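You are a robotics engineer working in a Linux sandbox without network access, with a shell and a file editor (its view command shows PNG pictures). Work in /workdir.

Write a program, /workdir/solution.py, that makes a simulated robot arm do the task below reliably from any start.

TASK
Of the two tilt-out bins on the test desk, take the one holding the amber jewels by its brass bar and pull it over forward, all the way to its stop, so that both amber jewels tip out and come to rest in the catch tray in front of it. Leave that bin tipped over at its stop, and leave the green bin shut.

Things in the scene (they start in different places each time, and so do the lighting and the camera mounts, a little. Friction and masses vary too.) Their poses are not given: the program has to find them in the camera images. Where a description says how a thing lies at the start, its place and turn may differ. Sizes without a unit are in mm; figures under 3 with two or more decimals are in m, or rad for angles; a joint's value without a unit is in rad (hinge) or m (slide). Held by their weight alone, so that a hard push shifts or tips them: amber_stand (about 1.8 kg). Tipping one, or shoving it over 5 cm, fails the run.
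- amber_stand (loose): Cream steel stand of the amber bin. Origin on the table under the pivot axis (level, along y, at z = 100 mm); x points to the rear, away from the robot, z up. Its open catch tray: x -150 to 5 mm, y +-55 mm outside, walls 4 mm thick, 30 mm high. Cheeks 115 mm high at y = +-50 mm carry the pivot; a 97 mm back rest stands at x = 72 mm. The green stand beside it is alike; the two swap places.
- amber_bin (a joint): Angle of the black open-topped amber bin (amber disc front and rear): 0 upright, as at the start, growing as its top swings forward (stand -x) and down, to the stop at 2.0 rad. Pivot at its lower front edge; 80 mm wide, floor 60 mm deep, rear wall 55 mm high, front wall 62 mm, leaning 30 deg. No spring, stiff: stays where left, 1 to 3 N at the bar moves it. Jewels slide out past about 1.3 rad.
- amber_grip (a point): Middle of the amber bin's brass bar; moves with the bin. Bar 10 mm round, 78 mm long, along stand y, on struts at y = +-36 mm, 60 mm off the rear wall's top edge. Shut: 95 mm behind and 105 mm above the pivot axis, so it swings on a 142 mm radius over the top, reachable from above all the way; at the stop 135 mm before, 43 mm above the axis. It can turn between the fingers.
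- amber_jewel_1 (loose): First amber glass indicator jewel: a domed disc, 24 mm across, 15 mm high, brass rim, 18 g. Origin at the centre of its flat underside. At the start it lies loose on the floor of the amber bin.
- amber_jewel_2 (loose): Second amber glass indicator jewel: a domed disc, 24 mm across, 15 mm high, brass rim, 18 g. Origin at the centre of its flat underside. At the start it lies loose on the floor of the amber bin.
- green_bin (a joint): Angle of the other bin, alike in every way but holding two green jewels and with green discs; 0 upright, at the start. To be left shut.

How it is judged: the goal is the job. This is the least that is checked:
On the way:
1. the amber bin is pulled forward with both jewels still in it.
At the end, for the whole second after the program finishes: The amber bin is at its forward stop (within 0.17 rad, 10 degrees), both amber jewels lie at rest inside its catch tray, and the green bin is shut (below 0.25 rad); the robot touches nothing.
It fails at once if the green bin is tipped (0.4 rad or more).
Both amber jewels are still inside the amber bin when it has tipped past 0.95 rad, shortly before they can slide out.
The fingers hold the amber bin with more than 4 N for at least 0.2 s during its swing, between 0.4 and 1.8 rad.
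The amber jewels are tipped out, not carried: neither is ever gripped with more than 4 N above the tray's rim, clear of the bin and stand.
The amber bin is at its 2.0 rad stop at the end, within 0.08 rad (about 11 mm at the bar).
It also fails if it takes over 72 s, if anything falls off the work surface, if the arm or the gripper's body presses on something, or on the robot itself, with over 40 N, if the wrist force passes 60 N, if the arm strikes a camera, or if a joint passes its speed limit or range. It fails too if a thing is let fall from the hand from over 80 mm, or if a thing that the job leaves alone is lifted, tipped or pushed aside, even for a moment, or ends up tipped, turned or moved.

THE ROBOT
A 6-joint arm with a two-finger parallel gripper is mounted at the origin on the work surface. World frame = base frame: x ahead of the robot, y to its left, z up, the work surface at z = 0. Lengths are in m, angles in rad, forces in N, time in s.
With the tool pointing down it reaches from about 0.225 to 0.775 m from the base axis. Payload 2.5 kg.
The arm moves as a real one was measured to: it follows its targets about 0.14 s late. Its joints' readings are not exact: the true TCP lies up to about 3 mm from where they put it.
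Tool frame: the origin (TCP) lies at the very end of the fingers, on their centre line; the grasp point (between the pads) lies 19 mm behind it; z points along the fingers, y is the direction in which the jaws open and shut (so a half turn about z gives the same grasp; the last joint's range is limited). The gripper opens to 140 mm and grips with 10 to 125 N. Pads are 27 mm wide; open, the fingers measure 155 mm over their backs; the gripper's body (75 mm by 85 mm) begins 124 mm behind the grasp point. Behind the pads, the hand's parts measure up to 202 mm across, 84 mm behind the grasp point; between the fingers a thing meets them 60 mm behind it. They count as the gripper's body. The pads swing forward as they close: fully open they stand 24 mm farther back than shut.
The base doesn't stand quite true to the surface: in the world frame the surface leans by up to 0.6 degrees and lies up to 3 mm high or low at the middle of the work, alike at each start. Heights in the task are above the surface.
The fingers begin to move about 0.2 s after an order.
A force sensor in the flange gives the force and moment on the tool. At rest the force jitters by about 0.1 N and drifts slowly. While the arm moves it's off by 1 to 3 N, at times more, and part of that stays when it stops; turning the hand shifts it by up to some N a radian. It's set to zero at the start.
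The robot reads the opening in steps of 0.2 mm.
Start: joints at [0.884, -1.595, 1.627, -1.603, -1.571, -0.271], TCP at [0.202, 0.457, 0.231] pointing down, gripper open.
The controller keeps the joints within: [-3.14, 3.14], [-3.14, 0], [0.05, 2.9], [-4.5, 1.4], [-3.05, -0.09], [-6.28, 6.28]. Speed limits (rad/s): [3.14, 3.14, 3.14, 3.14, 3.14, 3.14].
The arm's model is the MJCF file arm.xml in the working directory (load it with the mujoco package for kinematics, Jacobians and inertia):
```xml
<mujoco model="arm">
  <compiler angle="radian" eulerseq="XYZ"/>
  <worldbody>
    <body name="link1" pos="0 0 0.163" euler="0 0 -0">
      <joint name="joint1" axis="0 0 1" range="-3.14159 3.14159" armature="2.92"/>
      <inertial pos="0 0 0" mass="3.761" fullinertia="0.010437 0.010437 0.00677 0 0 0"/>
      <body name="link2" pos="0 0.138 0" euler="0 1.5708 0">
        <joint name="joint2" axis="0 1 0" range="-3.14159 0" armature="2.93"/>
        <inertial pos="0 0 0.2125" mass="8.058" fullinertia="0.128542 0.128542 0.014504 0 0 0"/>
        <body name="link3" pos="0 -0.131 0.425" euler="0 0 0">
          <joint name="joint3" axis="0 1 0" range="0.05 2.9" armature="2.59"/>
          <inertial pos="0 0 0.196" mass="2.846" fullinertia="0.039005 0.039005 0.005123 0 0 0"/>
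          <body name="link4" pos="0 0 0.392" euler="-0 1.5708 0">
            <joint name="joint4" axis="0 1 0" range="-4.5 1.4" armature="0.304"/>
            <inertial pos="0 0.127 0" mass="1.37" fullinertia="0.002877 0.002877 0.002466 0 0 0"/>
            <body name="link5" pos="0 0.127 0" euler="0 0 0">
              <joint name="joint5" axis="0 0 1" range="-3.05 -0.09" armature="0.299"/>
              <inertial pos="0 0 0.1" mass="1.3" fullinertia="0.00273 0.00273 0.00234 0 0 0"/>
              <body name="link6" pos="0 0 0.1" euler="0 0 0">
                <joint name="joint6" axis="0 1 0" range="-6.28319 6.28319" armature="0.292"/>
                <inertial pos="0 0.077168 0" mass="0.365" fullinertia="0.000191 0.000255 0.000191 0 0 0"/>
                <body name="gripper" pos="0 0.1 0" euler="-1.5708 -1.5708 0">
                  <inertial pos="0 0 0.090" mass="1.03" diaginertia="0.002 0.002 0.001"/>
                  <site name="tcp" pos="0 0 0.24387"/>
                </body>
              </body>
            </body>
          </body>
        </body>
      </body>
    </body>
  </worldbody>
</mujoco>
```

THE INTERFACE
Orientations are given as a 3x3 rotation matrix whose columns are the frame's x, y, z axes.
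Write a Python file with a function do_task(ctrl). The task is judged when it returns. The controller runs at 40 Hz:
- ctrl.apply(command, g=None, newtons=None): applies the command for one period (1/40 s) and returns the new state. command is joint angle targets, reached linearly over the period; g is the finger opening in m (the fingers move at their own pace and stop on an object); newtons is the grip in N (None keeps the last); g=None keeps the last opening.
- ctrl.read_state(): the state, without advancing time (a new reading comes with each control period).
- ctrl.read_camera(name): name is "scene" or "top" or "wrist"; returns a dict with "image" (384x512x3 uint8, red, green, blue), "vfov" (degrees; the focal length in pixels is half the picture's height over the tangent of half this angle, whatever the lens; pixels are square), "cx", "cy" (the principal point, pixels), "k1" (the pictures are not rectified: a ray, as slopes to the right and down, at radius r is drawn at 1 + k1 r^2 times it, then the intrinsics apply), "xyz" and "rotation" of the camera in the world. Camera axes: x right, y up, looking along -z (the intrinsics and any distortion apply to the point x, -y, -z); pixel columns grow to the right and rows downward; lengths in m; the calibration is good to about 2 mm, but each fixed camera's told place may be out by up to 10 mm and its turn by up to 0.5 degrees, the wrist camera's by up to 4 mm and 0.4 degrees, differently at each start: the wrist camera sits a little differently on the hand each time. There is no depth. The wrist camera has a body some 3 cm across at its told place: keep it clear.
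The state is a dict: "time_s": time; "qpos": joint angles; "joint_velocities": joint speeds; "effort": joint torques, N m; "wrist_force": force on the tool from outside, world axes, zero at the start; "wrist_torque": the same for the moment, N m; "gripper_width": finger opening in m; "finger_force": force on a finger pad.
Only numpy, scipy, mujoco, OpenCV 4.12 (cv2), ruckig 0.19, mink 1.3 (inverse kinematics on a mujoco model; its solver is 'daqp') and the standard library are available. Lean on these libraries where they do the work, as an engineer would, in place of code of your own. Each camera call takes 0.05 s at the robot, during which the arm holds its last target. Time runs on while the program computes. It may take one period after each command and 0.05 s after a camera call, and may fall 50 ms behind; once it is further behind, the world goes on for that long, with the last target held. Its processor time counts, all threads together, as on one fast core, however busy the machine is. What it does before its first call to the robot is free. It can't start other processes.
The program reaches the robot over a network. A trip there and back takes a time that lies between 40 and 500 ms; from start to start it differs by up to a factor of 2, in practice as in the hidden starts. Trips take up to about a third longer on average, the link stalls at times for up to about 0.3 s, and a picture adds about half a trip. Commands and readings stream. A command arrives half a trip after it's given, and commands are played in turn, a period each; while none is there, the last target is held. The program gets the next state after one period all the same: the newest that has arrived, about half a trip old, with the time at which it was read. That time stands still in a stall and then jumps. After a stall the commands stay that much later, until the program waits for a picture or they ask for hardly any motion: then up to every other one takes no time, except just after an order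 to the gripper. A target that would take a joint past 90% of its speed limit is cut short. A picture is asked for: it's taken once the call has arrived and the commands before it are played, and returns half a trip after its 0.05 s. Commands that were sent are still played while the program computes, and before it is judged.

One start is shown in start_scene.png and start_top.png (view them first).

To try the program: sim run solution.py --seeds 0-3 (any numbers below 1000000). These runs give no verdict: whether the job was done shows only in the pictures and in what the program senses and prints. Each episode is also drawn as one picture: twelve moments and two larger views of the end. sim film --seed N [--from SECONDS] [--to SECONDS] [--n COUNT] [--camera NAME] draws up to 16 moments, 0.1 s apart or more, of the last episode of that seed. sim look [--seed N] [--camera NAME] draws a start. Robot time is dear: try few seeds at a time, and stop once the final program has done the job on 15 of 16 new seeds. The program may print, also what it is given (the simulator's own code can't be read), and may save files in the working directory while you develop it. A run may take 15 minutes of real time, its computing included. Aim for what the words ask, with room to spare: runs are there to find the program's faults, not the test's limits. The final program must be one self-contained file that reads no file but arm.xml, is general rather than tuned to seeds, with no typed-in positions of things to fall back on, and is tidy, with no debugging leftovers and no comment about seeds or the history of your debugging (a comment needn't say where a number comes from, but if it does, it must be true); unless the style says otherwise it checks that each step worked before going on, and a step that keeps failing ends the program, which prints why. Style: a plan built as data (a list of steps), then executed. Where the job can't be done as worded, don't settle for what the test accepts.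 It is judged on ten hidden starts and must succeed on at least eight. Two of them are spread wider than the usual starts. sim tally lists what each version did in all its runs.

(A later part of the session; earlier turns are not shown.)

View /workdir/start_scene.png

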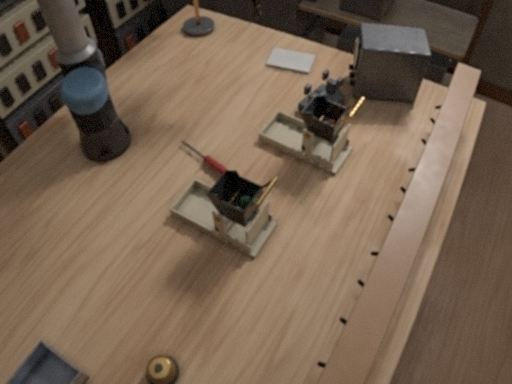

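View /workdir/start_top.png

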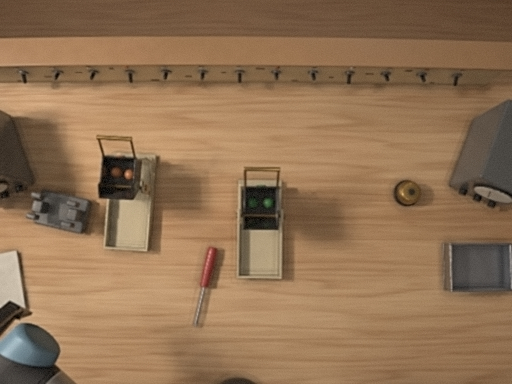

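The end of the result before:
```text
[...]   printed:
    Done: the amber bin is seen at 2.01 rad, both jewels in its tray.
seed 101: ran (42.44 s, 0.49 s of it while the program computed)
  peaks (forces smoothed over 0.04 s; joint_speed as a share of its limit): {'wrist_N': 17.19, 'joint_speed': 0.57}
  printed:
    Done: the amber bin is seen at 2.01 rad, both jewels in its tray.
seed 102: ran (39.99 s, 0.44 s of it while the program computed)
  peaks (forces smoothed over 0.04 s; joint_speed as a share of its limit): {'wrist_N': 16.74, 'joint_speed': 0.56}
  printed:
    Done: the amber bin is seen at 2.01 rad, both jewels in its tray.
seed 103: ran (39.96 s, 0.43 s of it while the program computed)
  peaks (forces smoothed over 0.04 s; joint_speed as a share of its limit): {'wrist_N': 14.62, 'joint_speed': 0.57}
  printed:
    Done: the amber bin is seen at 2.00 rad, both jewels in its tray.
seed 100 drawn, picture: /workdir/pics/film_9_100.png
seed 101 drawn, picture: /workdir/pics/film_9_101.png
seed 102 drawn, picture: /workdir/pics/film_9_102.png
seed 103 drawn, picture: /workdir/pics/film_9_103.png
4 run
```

```bash
cd /workdir; grep -c BAR_HALF_LENGTH solution.py; cat > dev/ends.py <<'E'
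import cv2,numpy as np,glob,sys
O=[]
for s in sys.argv[1:]:
    I=cv2.imread(sorted(glob.glob(f'pics/film_*_{s}.png'))[-1])[675:].copy(); cv2.putText(I,s,(10,50),0,1,(255,255,255),2); O.append(cv2.resize(I,(1000,375),interpolation=cv2.INTER_AREA))
cv2.imwrite('m.png',np.vstack([np.hstack(O[k:k+2]) for k in range(0,len(O),2)]))
E
python dev/ends.py 100 101 102 103; sim film --seed 102 --from 15.5 --to 26 --n 16 --camera wrist | tee dev/o; cp $(grep -o '/workdir/pics/.*png' dev/o) f.png
```

View /workdir/m.png

View /workdir/f.png

```text
1
picture: /workdir/pics/part_0_102.png
```

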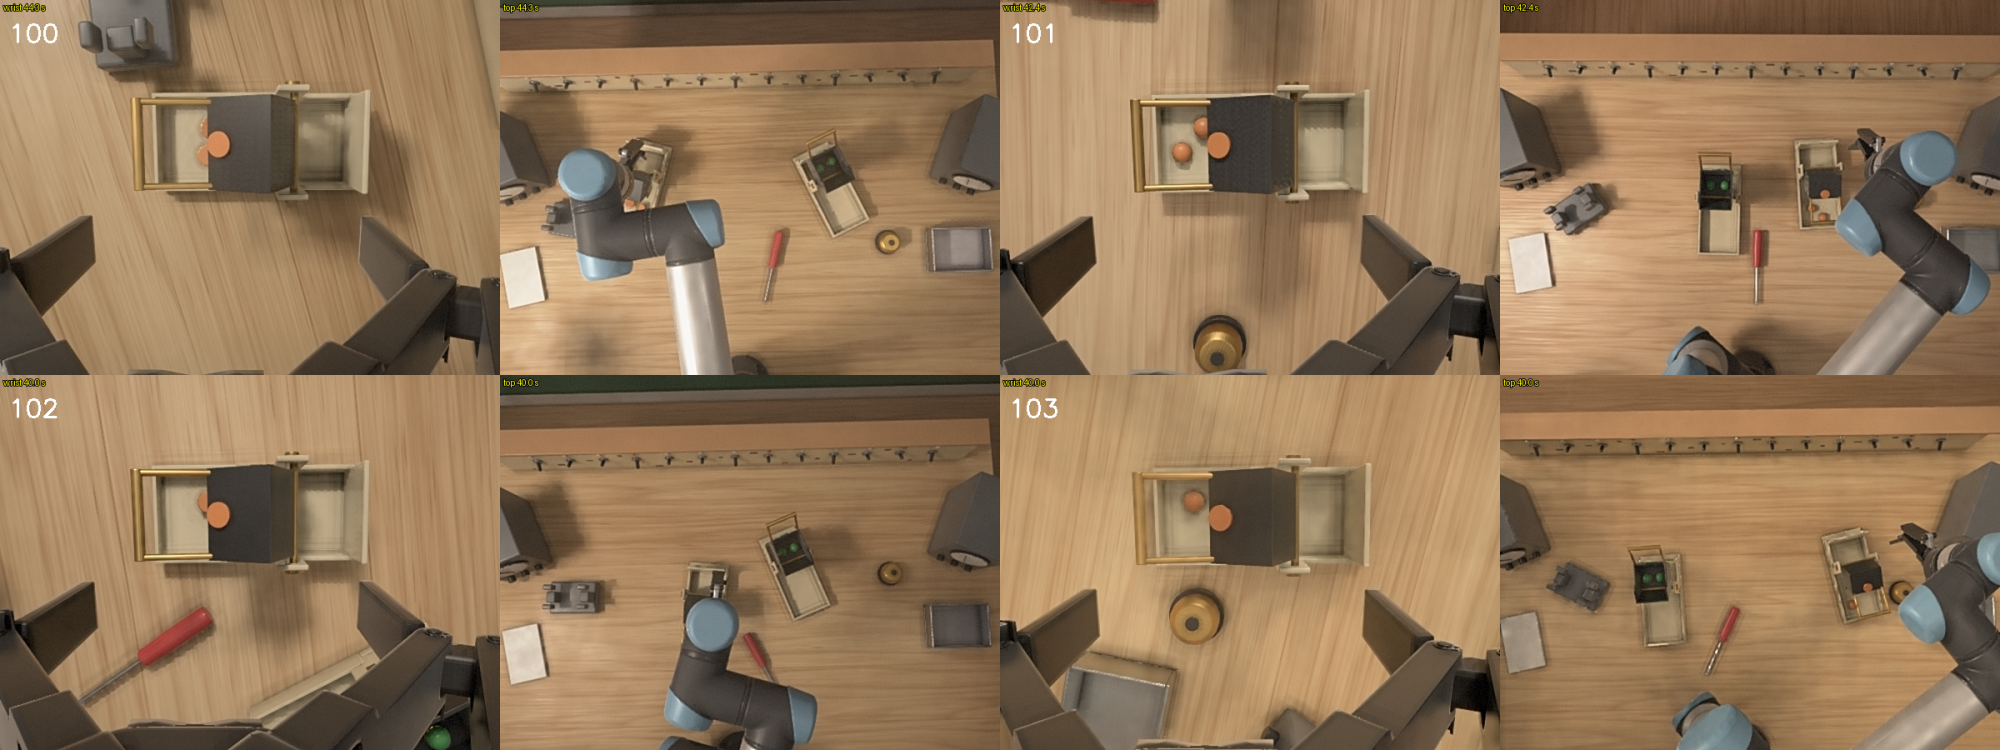

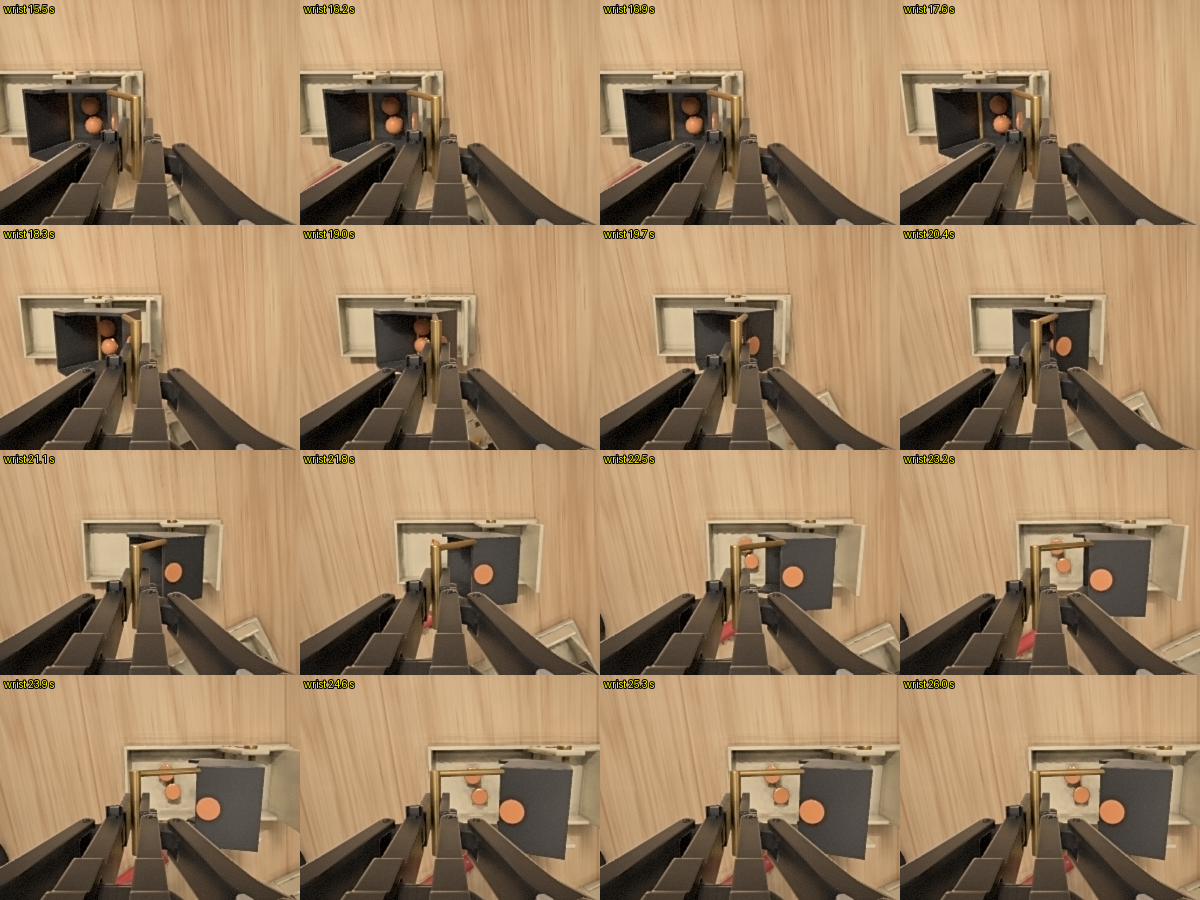

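```bash
cd /workdir; sed -i 's/^BAR_RADIUS, BAR_HALF_LENGTH = .*/BAR_RADIUS = 0.005/' solution.py; sim run solution.py --seeds 104-109 | grep -v drawn; python dev/ends.py 104 105 106 107 108 109
```

View /workdir/m.png

```text
seed 104: ran (44.73 s, 0.53 s of it while the program computed)
  peaks (forces smoothed over 0.04 s; joint_speed as a share of its limit): {'wrist_N': 17.53, 'joint_speed': 0.57}
  printed:
    Done: the amber bin is seen at 2.01 rad, both jewels in its tray.
seed 105: ran (42.57 s, 0.52 s of it while the program computed)
  peaks (forces smoothed over 0.04 s; joint_speed as a share of its limit): {'wrist_N': 17.59, 'joint_speed': 0.56}
  printed:
    Done: the amber bin is seen at 2.01 rad, both jewels in its tray.
seed 106: ran (40.78 s, 0.51 s of it while the program computed)
  peaks (forces smoothed over 0.04 s; joint_speed as a share of its limit): {'wrist_N': 14.53, 'joint_speed': 0.57}
  printed:
    Done: the amber bin is seen at 2.00 rad, both jewels in its tray.
seed 107: ran (41.38 s, 0.51 s of it while the program computed)
  peaks (forces smoothed over 0.04 s; joint_speed as a share of its limit): {'wrist_N': 16.03, 'joint_speed': 0.57}
  printed:
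    Done: the amber bin is seen at 2.01 rad, both jewels in its tray.
seed 108: ran (40.68 s, 0.47 s of it while the program computed)
  peaks (forces smoothed over 0.04 s; joint_speed as a share of its limit): {'wrist_N': 14.16, 'joint_speed': 0.57}
  printed:
    Done: the amber bin is seen at 2.01 rad, both jewels in its tray.
seed 109: ran (41.14 s, 0.5 s of it while the program computed)
  peaks (forces smoothed over 0.04 s; joint_speed as a share of its limit): {'wrist_N': 14.66, 'joint_speed': 0.57}
  printed:
    Done: the amber bin is seen at 2.01 rad, both jewels in its tray.
6 run
```

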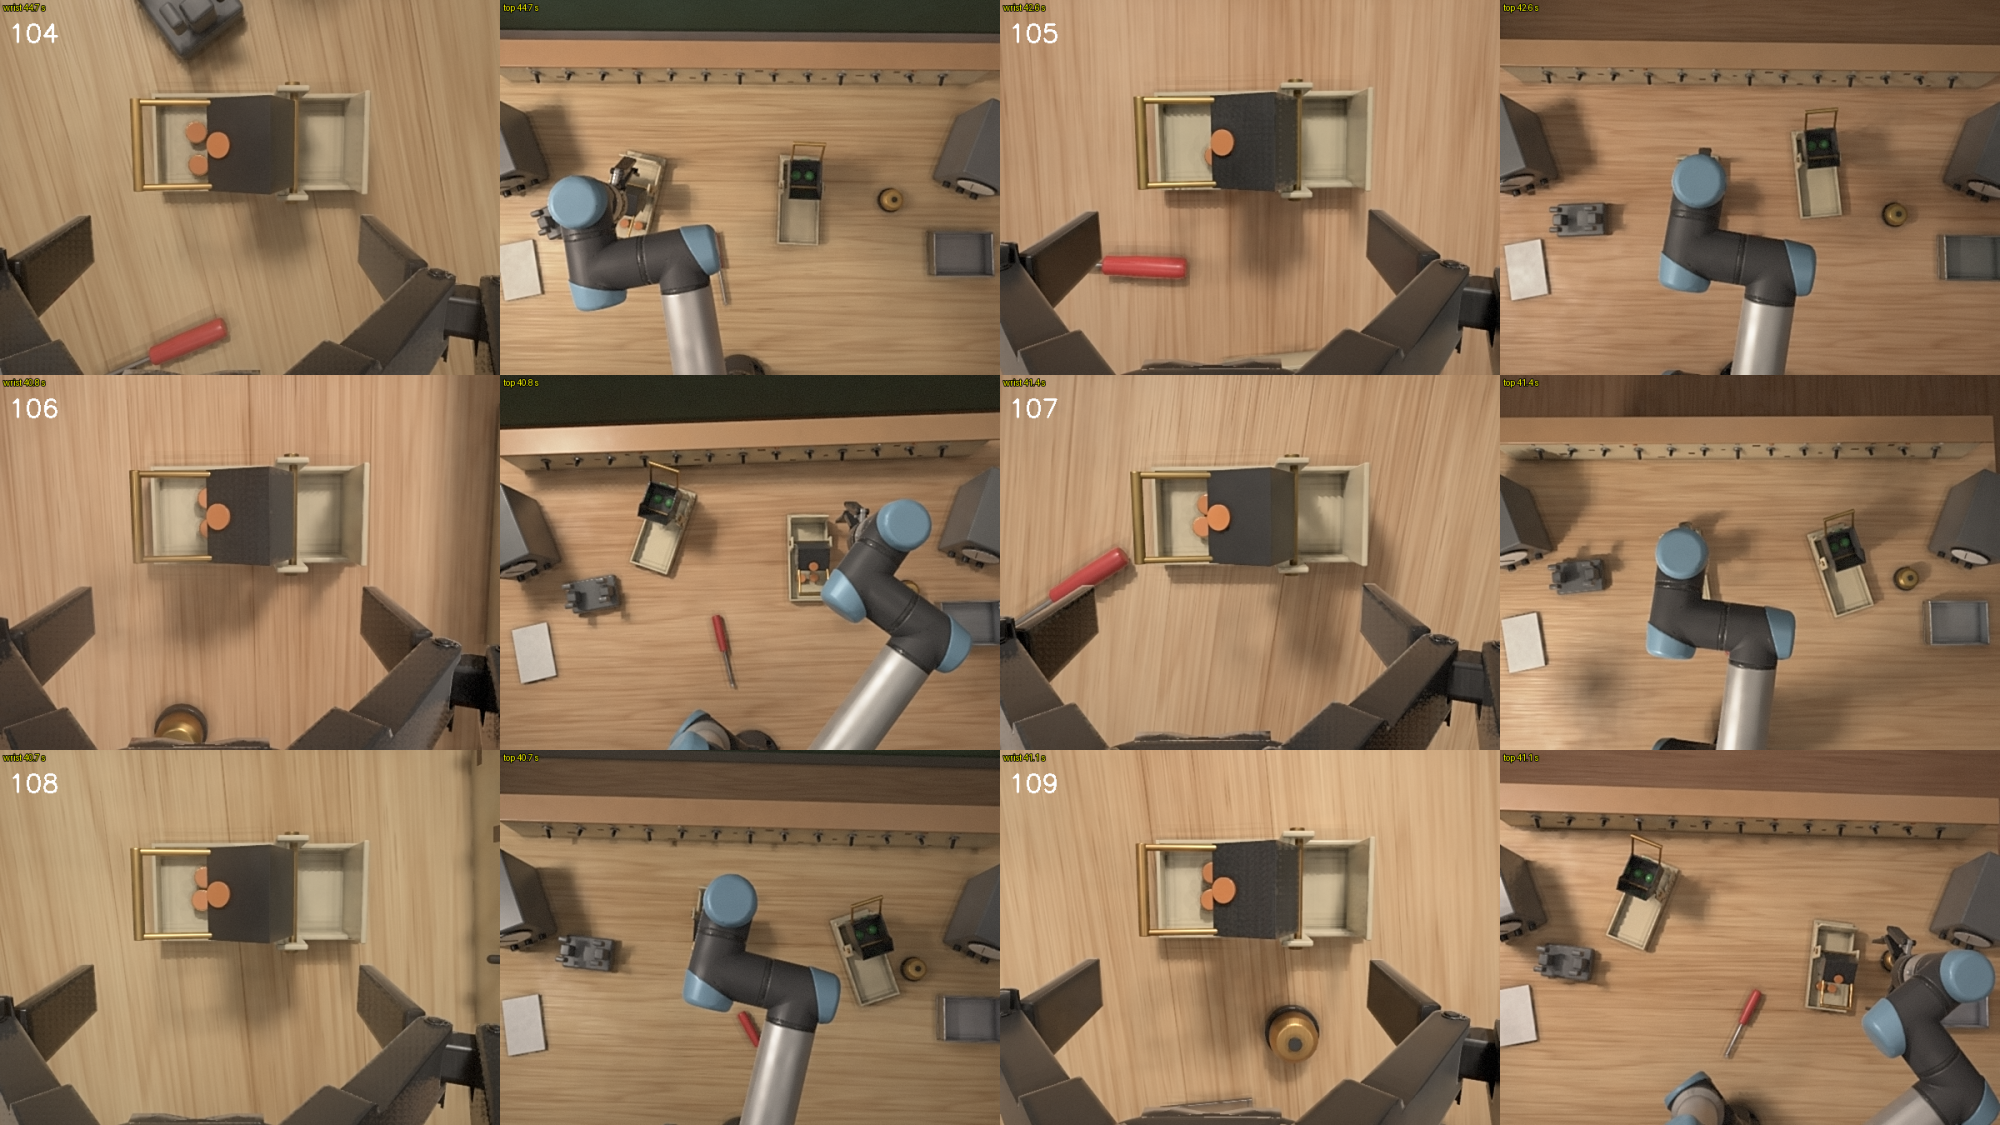

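```bash
cd /workdir; sim run solution.py --seeds 110-115 | grep -v drawn; python dev/ends.py 110 111 112 113 114 115; sim film --seed 105 --from 34 --to 41 --n 4 --camera wrist > dev/o; cp $(grep -o '/workdir/pics/.*png' dev/o) f.png; sim tally
```

View /workdir/m.png

View /workdir/f.png

```text
seed 110: ran (41.65 s, 0.53 s of it while the program computed)
  peaks (forces smoothed over 0.04 s; joint_speed as a share of its limit): {'wrist_N': 16.42, 'joint_speed': 0.56}
  printed:
    Done: the amber bin is seen at 2.01 rad, both jewels in its tray.
seed 111: ran (41.55 s, 0.48 s of it while the program computed)
  peaks (forces smoothed over 0.04 s; joint_speed as a share of its limit): {'wrist_N': 17.2, 'joint_speed': 0.56}
  printed:
    Done: the amber bin is seen at 2.01 rad, both jewels in its tray.
seed 112: ran (40.88 s, 0.45 s of it while the program computed)
  peaks (forces smoothed over 0.04 s; joint_speed as a share of its limit): {'wrist_N': 15.49, 'joint_speed': 0.57}
  printed:
    Done: the amber bin is seen at 2.00 rad, both jewels in its tray.
seed 113: ran (42.14 s, 0.52 s of it while the program computed)
  peaks (forces smoothed over 0.04 s; joint_speed as a share of its limit): {'wrist_N': 17.47, 'joint_speed': 0.56}
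  printed:
    Done: the amber bin is seen at 2.00 rad, both jewels in its tray.
seed 114: ran (42.43 s, 0.52 s of it while the program computed)
  peaks (forces smoothed over 0.04 s; joint_speed as a share of its limit): {'wrist_N': 17.8, 'joint_speed': 0.57}
  printed:
    Done: the amber bin is seen at 2.00 rad, both jewels in its tray.
seed 115: ran (40.48 s, 0.51 s of it while the program computed)
  peaks (forces smoothed over 0.04 s; joint_speed as a share of its limit): {'wrist_N': 14.61, 'joint_speed': 0.57}
  printed:
    Done: the amber bin is seen at 2.01 rad, both jewels in its tray.
6 run
version 1, dev/probe.py: 1 runs, on seeds 1; peak wrist force 1 N, highest fall 0 mm, largest shift of a thing to be left alone 0 mm
version 2, dev/logged.py: 1 runs, on seeds 6; peak wrist force 33 N, highest fall 52 mm, largest shift of a thing to be left alone 0 mm
version 3, dev/logged.py: 3 runs, on seeds 1,8,23; peak wrist force 17 N, highest fall 81 mm, largest shift of a thing to be left alone 0 mm
version 4, solution.py: 4 runs, on seeds 100-103; peak wrist force 17 N, highest fall 75 mm, largest shift of a thing to be left alone 0 mm
version 5, solution.py as it stands: 12 runs, on seeds 104-115; peak wrist force 18 N, highest fall 95 mm, largest shift of a thing to be left alone 0 mm
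```

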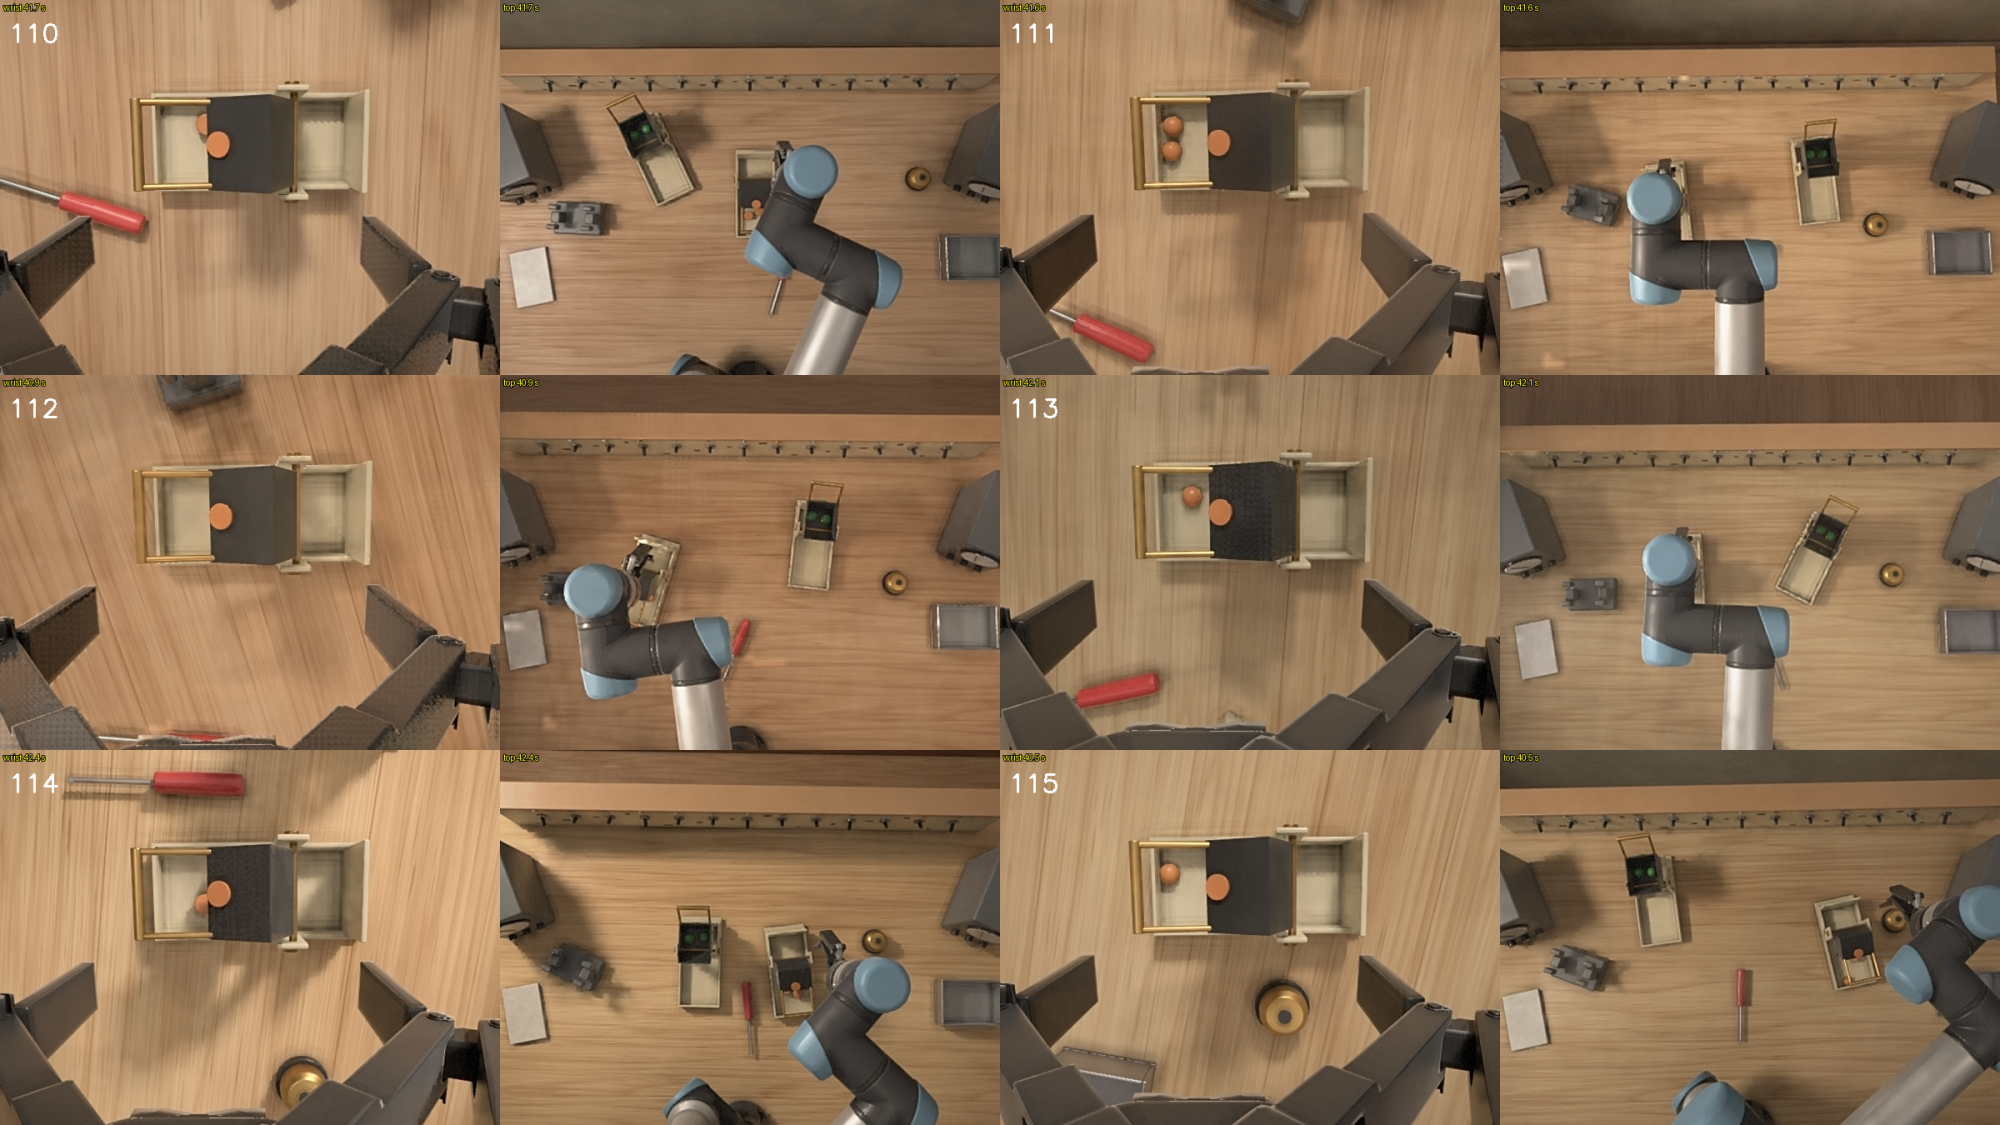

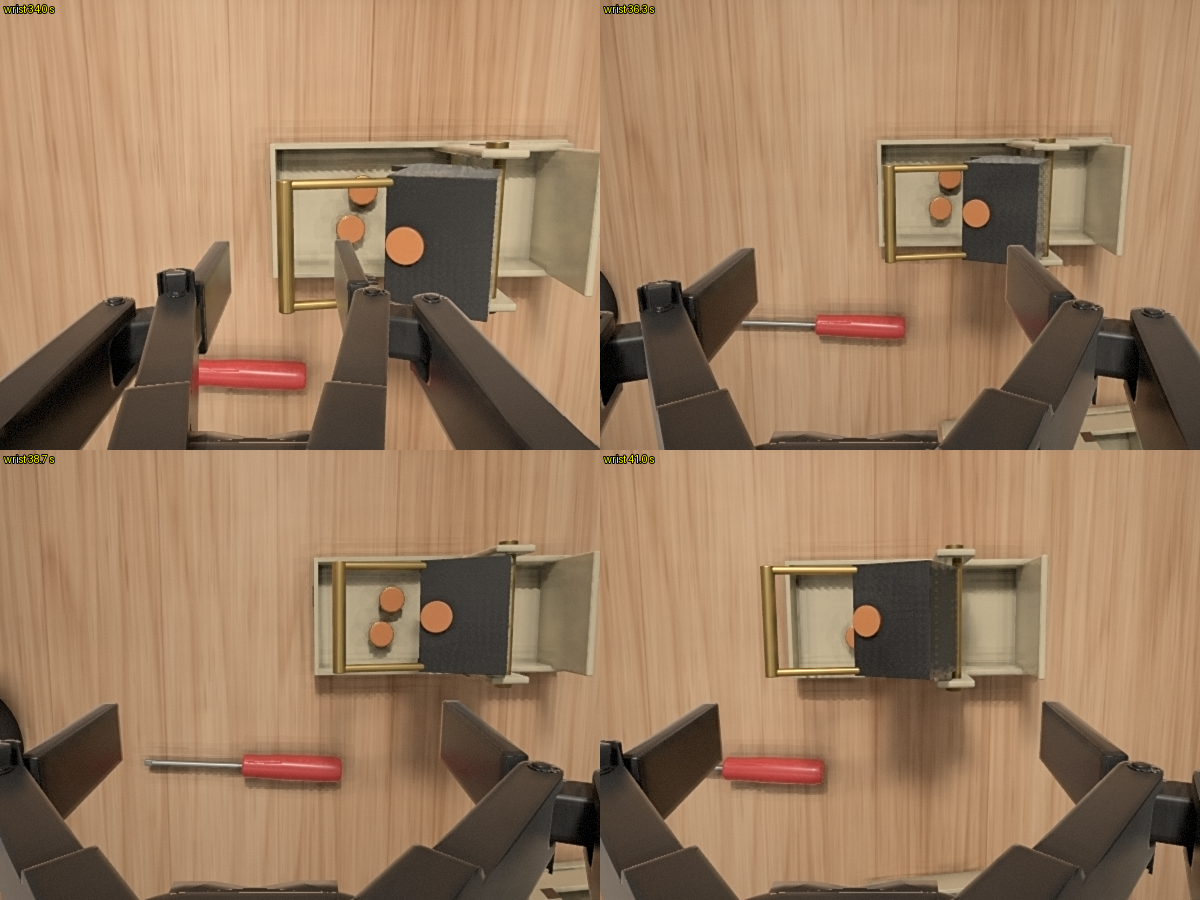

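```bash
cd /workdir; cp solution.py dev/slow_version.py; cat > dev/pour.py <<'E'
import sys;sys.path.insert(0,'.')
import mujoco,numpy as np
from ruckig import *
from multiprocessing import Pool
V=[(r*np.cos(a),r*np.sin(a),z) for r,z in[(.012,0),(.012,.006),(.0105,.0095),(.0075,.0127),(.0035,.0147)] for a in np.arange(20)*np.pi/10]
def model(mu):
    J=''.join(f'<body pos=".03 {y} .1005"><freejoint/><geom type="mesh" mesh="j" mass=".018"/></body>' for y in(-.016,.016))
    return mujoco.MjModel.from_xml_string(f'''<mujoco><compiler angle="radian"/><option timestep=".001" cone="elliptic" impratio="5"/><default><geom friction="{mu} .003 .0001" condim="6" solref=".005 .7"/></default>
<asset><mesh name="j" vertex="{' '.join(str(x) for v in V for x in v)}"/></asset><worldbody><geom type="plane" size="1 1 1" pos="0 0 .004"/>
<geom type="box" size=".002 .055 .015" pos="-.148 0 .015"/><geom type="box" size=".002 .055 .015" pos=".003 0 .015"/><geom type="box" size=".0775 .002 .015" pos="-.0725 .053 .015"/><geom type="box" size=".0775 .002 .015" pos="-.0725 -.053 .015"/>
<body pos="0 0 .1"><joint axis="0 -1 0" armature="10"/><geom type="box" size=".0315 .04 .0015" pos=".0315 0 -.0015"/><geom type="box" size=".0015 .04 .031" pos="-.0168 0 .0261" euler="0 -.5236 0"/>
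<geom type="box" size=".045 .0015 .0275" pos=".015 .0385 .0275"/><geom type="box" size=".045 .0015 .0275" pos=".015 -.0385 .0275"/></body>{J}</worldbody></mujoco>''')
def prof(segs):
    P=[];a0=0
    for a,v,ac in segs:
        m,t=InputParameter(1),Trajectory(1);m.current_position=[a0];m.target_position=[a];m.max_velocity=[v/.1416];m.max_acceleration=[ac/.1416];m.max_jerk=[6*ac/.1416];Ruckig(1).calculate(m,t)
        P+=[(t.at_time(x)[0][0],t.at_time(x)[1][0]) for x in np.arange(0,t.duration,.001)]+[(a,0)]*900;a0=a
    return P
def run(segs):
    P=prof(segs);R=[];rng=np.random.default_rng(0)
    for mu in np.linspace(.15,.8,40):
        m=model(mu);d=mujoco.MjData(m);d.qpos[[1,8]]=rng.uniform(.018,.042,2);ex=[None,None]
        for a,v in P:
            d.qpos[0]=a;d.qvel[0]=v;mujoco.mj_step(m,d)
            for k in(0,1):
                p=d.xipos[2+k]
                if ex[k] is None and -p[0]*np.sin(a+.5236)+(p[2]-.1)*np.cos(a+.5236)>.064: ex[k]=(a,p[2])
        for k in(0,1):
            p=d.xipos[2+k];e=ex[k] or(9,0);R.append((e[0],(e[1]-p[2])*1000,-.146<p[0]<.001 and abs(p[1])<.051 and p[2]<.03))
    R=np.array(R);return f'{segs} exit {R[:,0].min():.2f}-{R[:,0].max():.2f} fall med/90/max {np.percentile(R[:,1],[50,90,100]).round()} in tray {R[:,2].mean()}'
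for r in Pool(4).map(run,[[(2,.04,.15)],[(2,.12,.5)],[(2,.2,.5)],[(2,.25,.5)],[(2,.3,.5)],[(2,.35,.7)],[(.7,.05,.15),(1.95,.2,.8)],[(.7,.05,.15),(1.95,.25,.8)],[(.7,.05,.15),(1.95,.3,.8)],[(.6,.05,.15),(1.95,.3,.7)],[(.7,.05,.15),(1.95,.35,1.)],[(.7,.05,.15),(1.95,.4,1.4)]]):print(r)
E
python dev/pour.py
```

```text
[(2, 0.04, 0.15)] exit 1.24-1.70 fall med/90/max [81. 84. 89.] in tray 1.0
[(2, 0.12, 0.5)] exit 1.39-1.67 fall med/90/max [72. 79. 80.] in tray 1.0
[(2, 0.2, 0.5)] exit 1.40-1.69 fall med/90/max [69. 71. 73.] in tray 1.0
[(2, 0.25, 0.5)] exit 1.46-1.62 fall med/90/max [66. 68. 69.] in tray 1.0
[(2, 0.3, 0.5)] exit 1.49-1.64 fall med/90/max [64. 66. 71.] in tray 1.0
[(2, 0.35, 0.7)] exit 1.53-1.69 fall med/90/max [62. 67. 70.] in tray 1.0
[(0.7, 0.05, 0.15), (1.95, 0.2, 0.8)] exit 1.51-1.54 fall med/90/max [69. 70. 72.] in tray 1.0
[(0.7, 0.05, 0.15), (1.95, 0.25, 0.8)] exit 1.59-1.62 fall med/90/max [67. 67. 68.] in tray 1.0
[(0.7, 0.05, 0.15), (1.95, 0.3, 0.8)] exit 1.64-1.67 fall med/90/max [64. 65. 65.] in tray 1.0
[(0.6, 0.05, 0.15), (1.95, 0.3, 0.7)] exit 1.50-1.66 fall med/90/max [64. 65. 69.] in tray 1.0
[(0.7, 0.05, 0.15), (1.95, 0.35, 1.0)] exit 1.69-1.71 fall med/90/max [62. 63. 63.] in tray 1.0
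[(0.7, 0.05, 0.15), (1.95, 0.4, 1.4)] exit 1.74-1.76 fall med/90/max [60. 60. 60.] in tray 1.0
```

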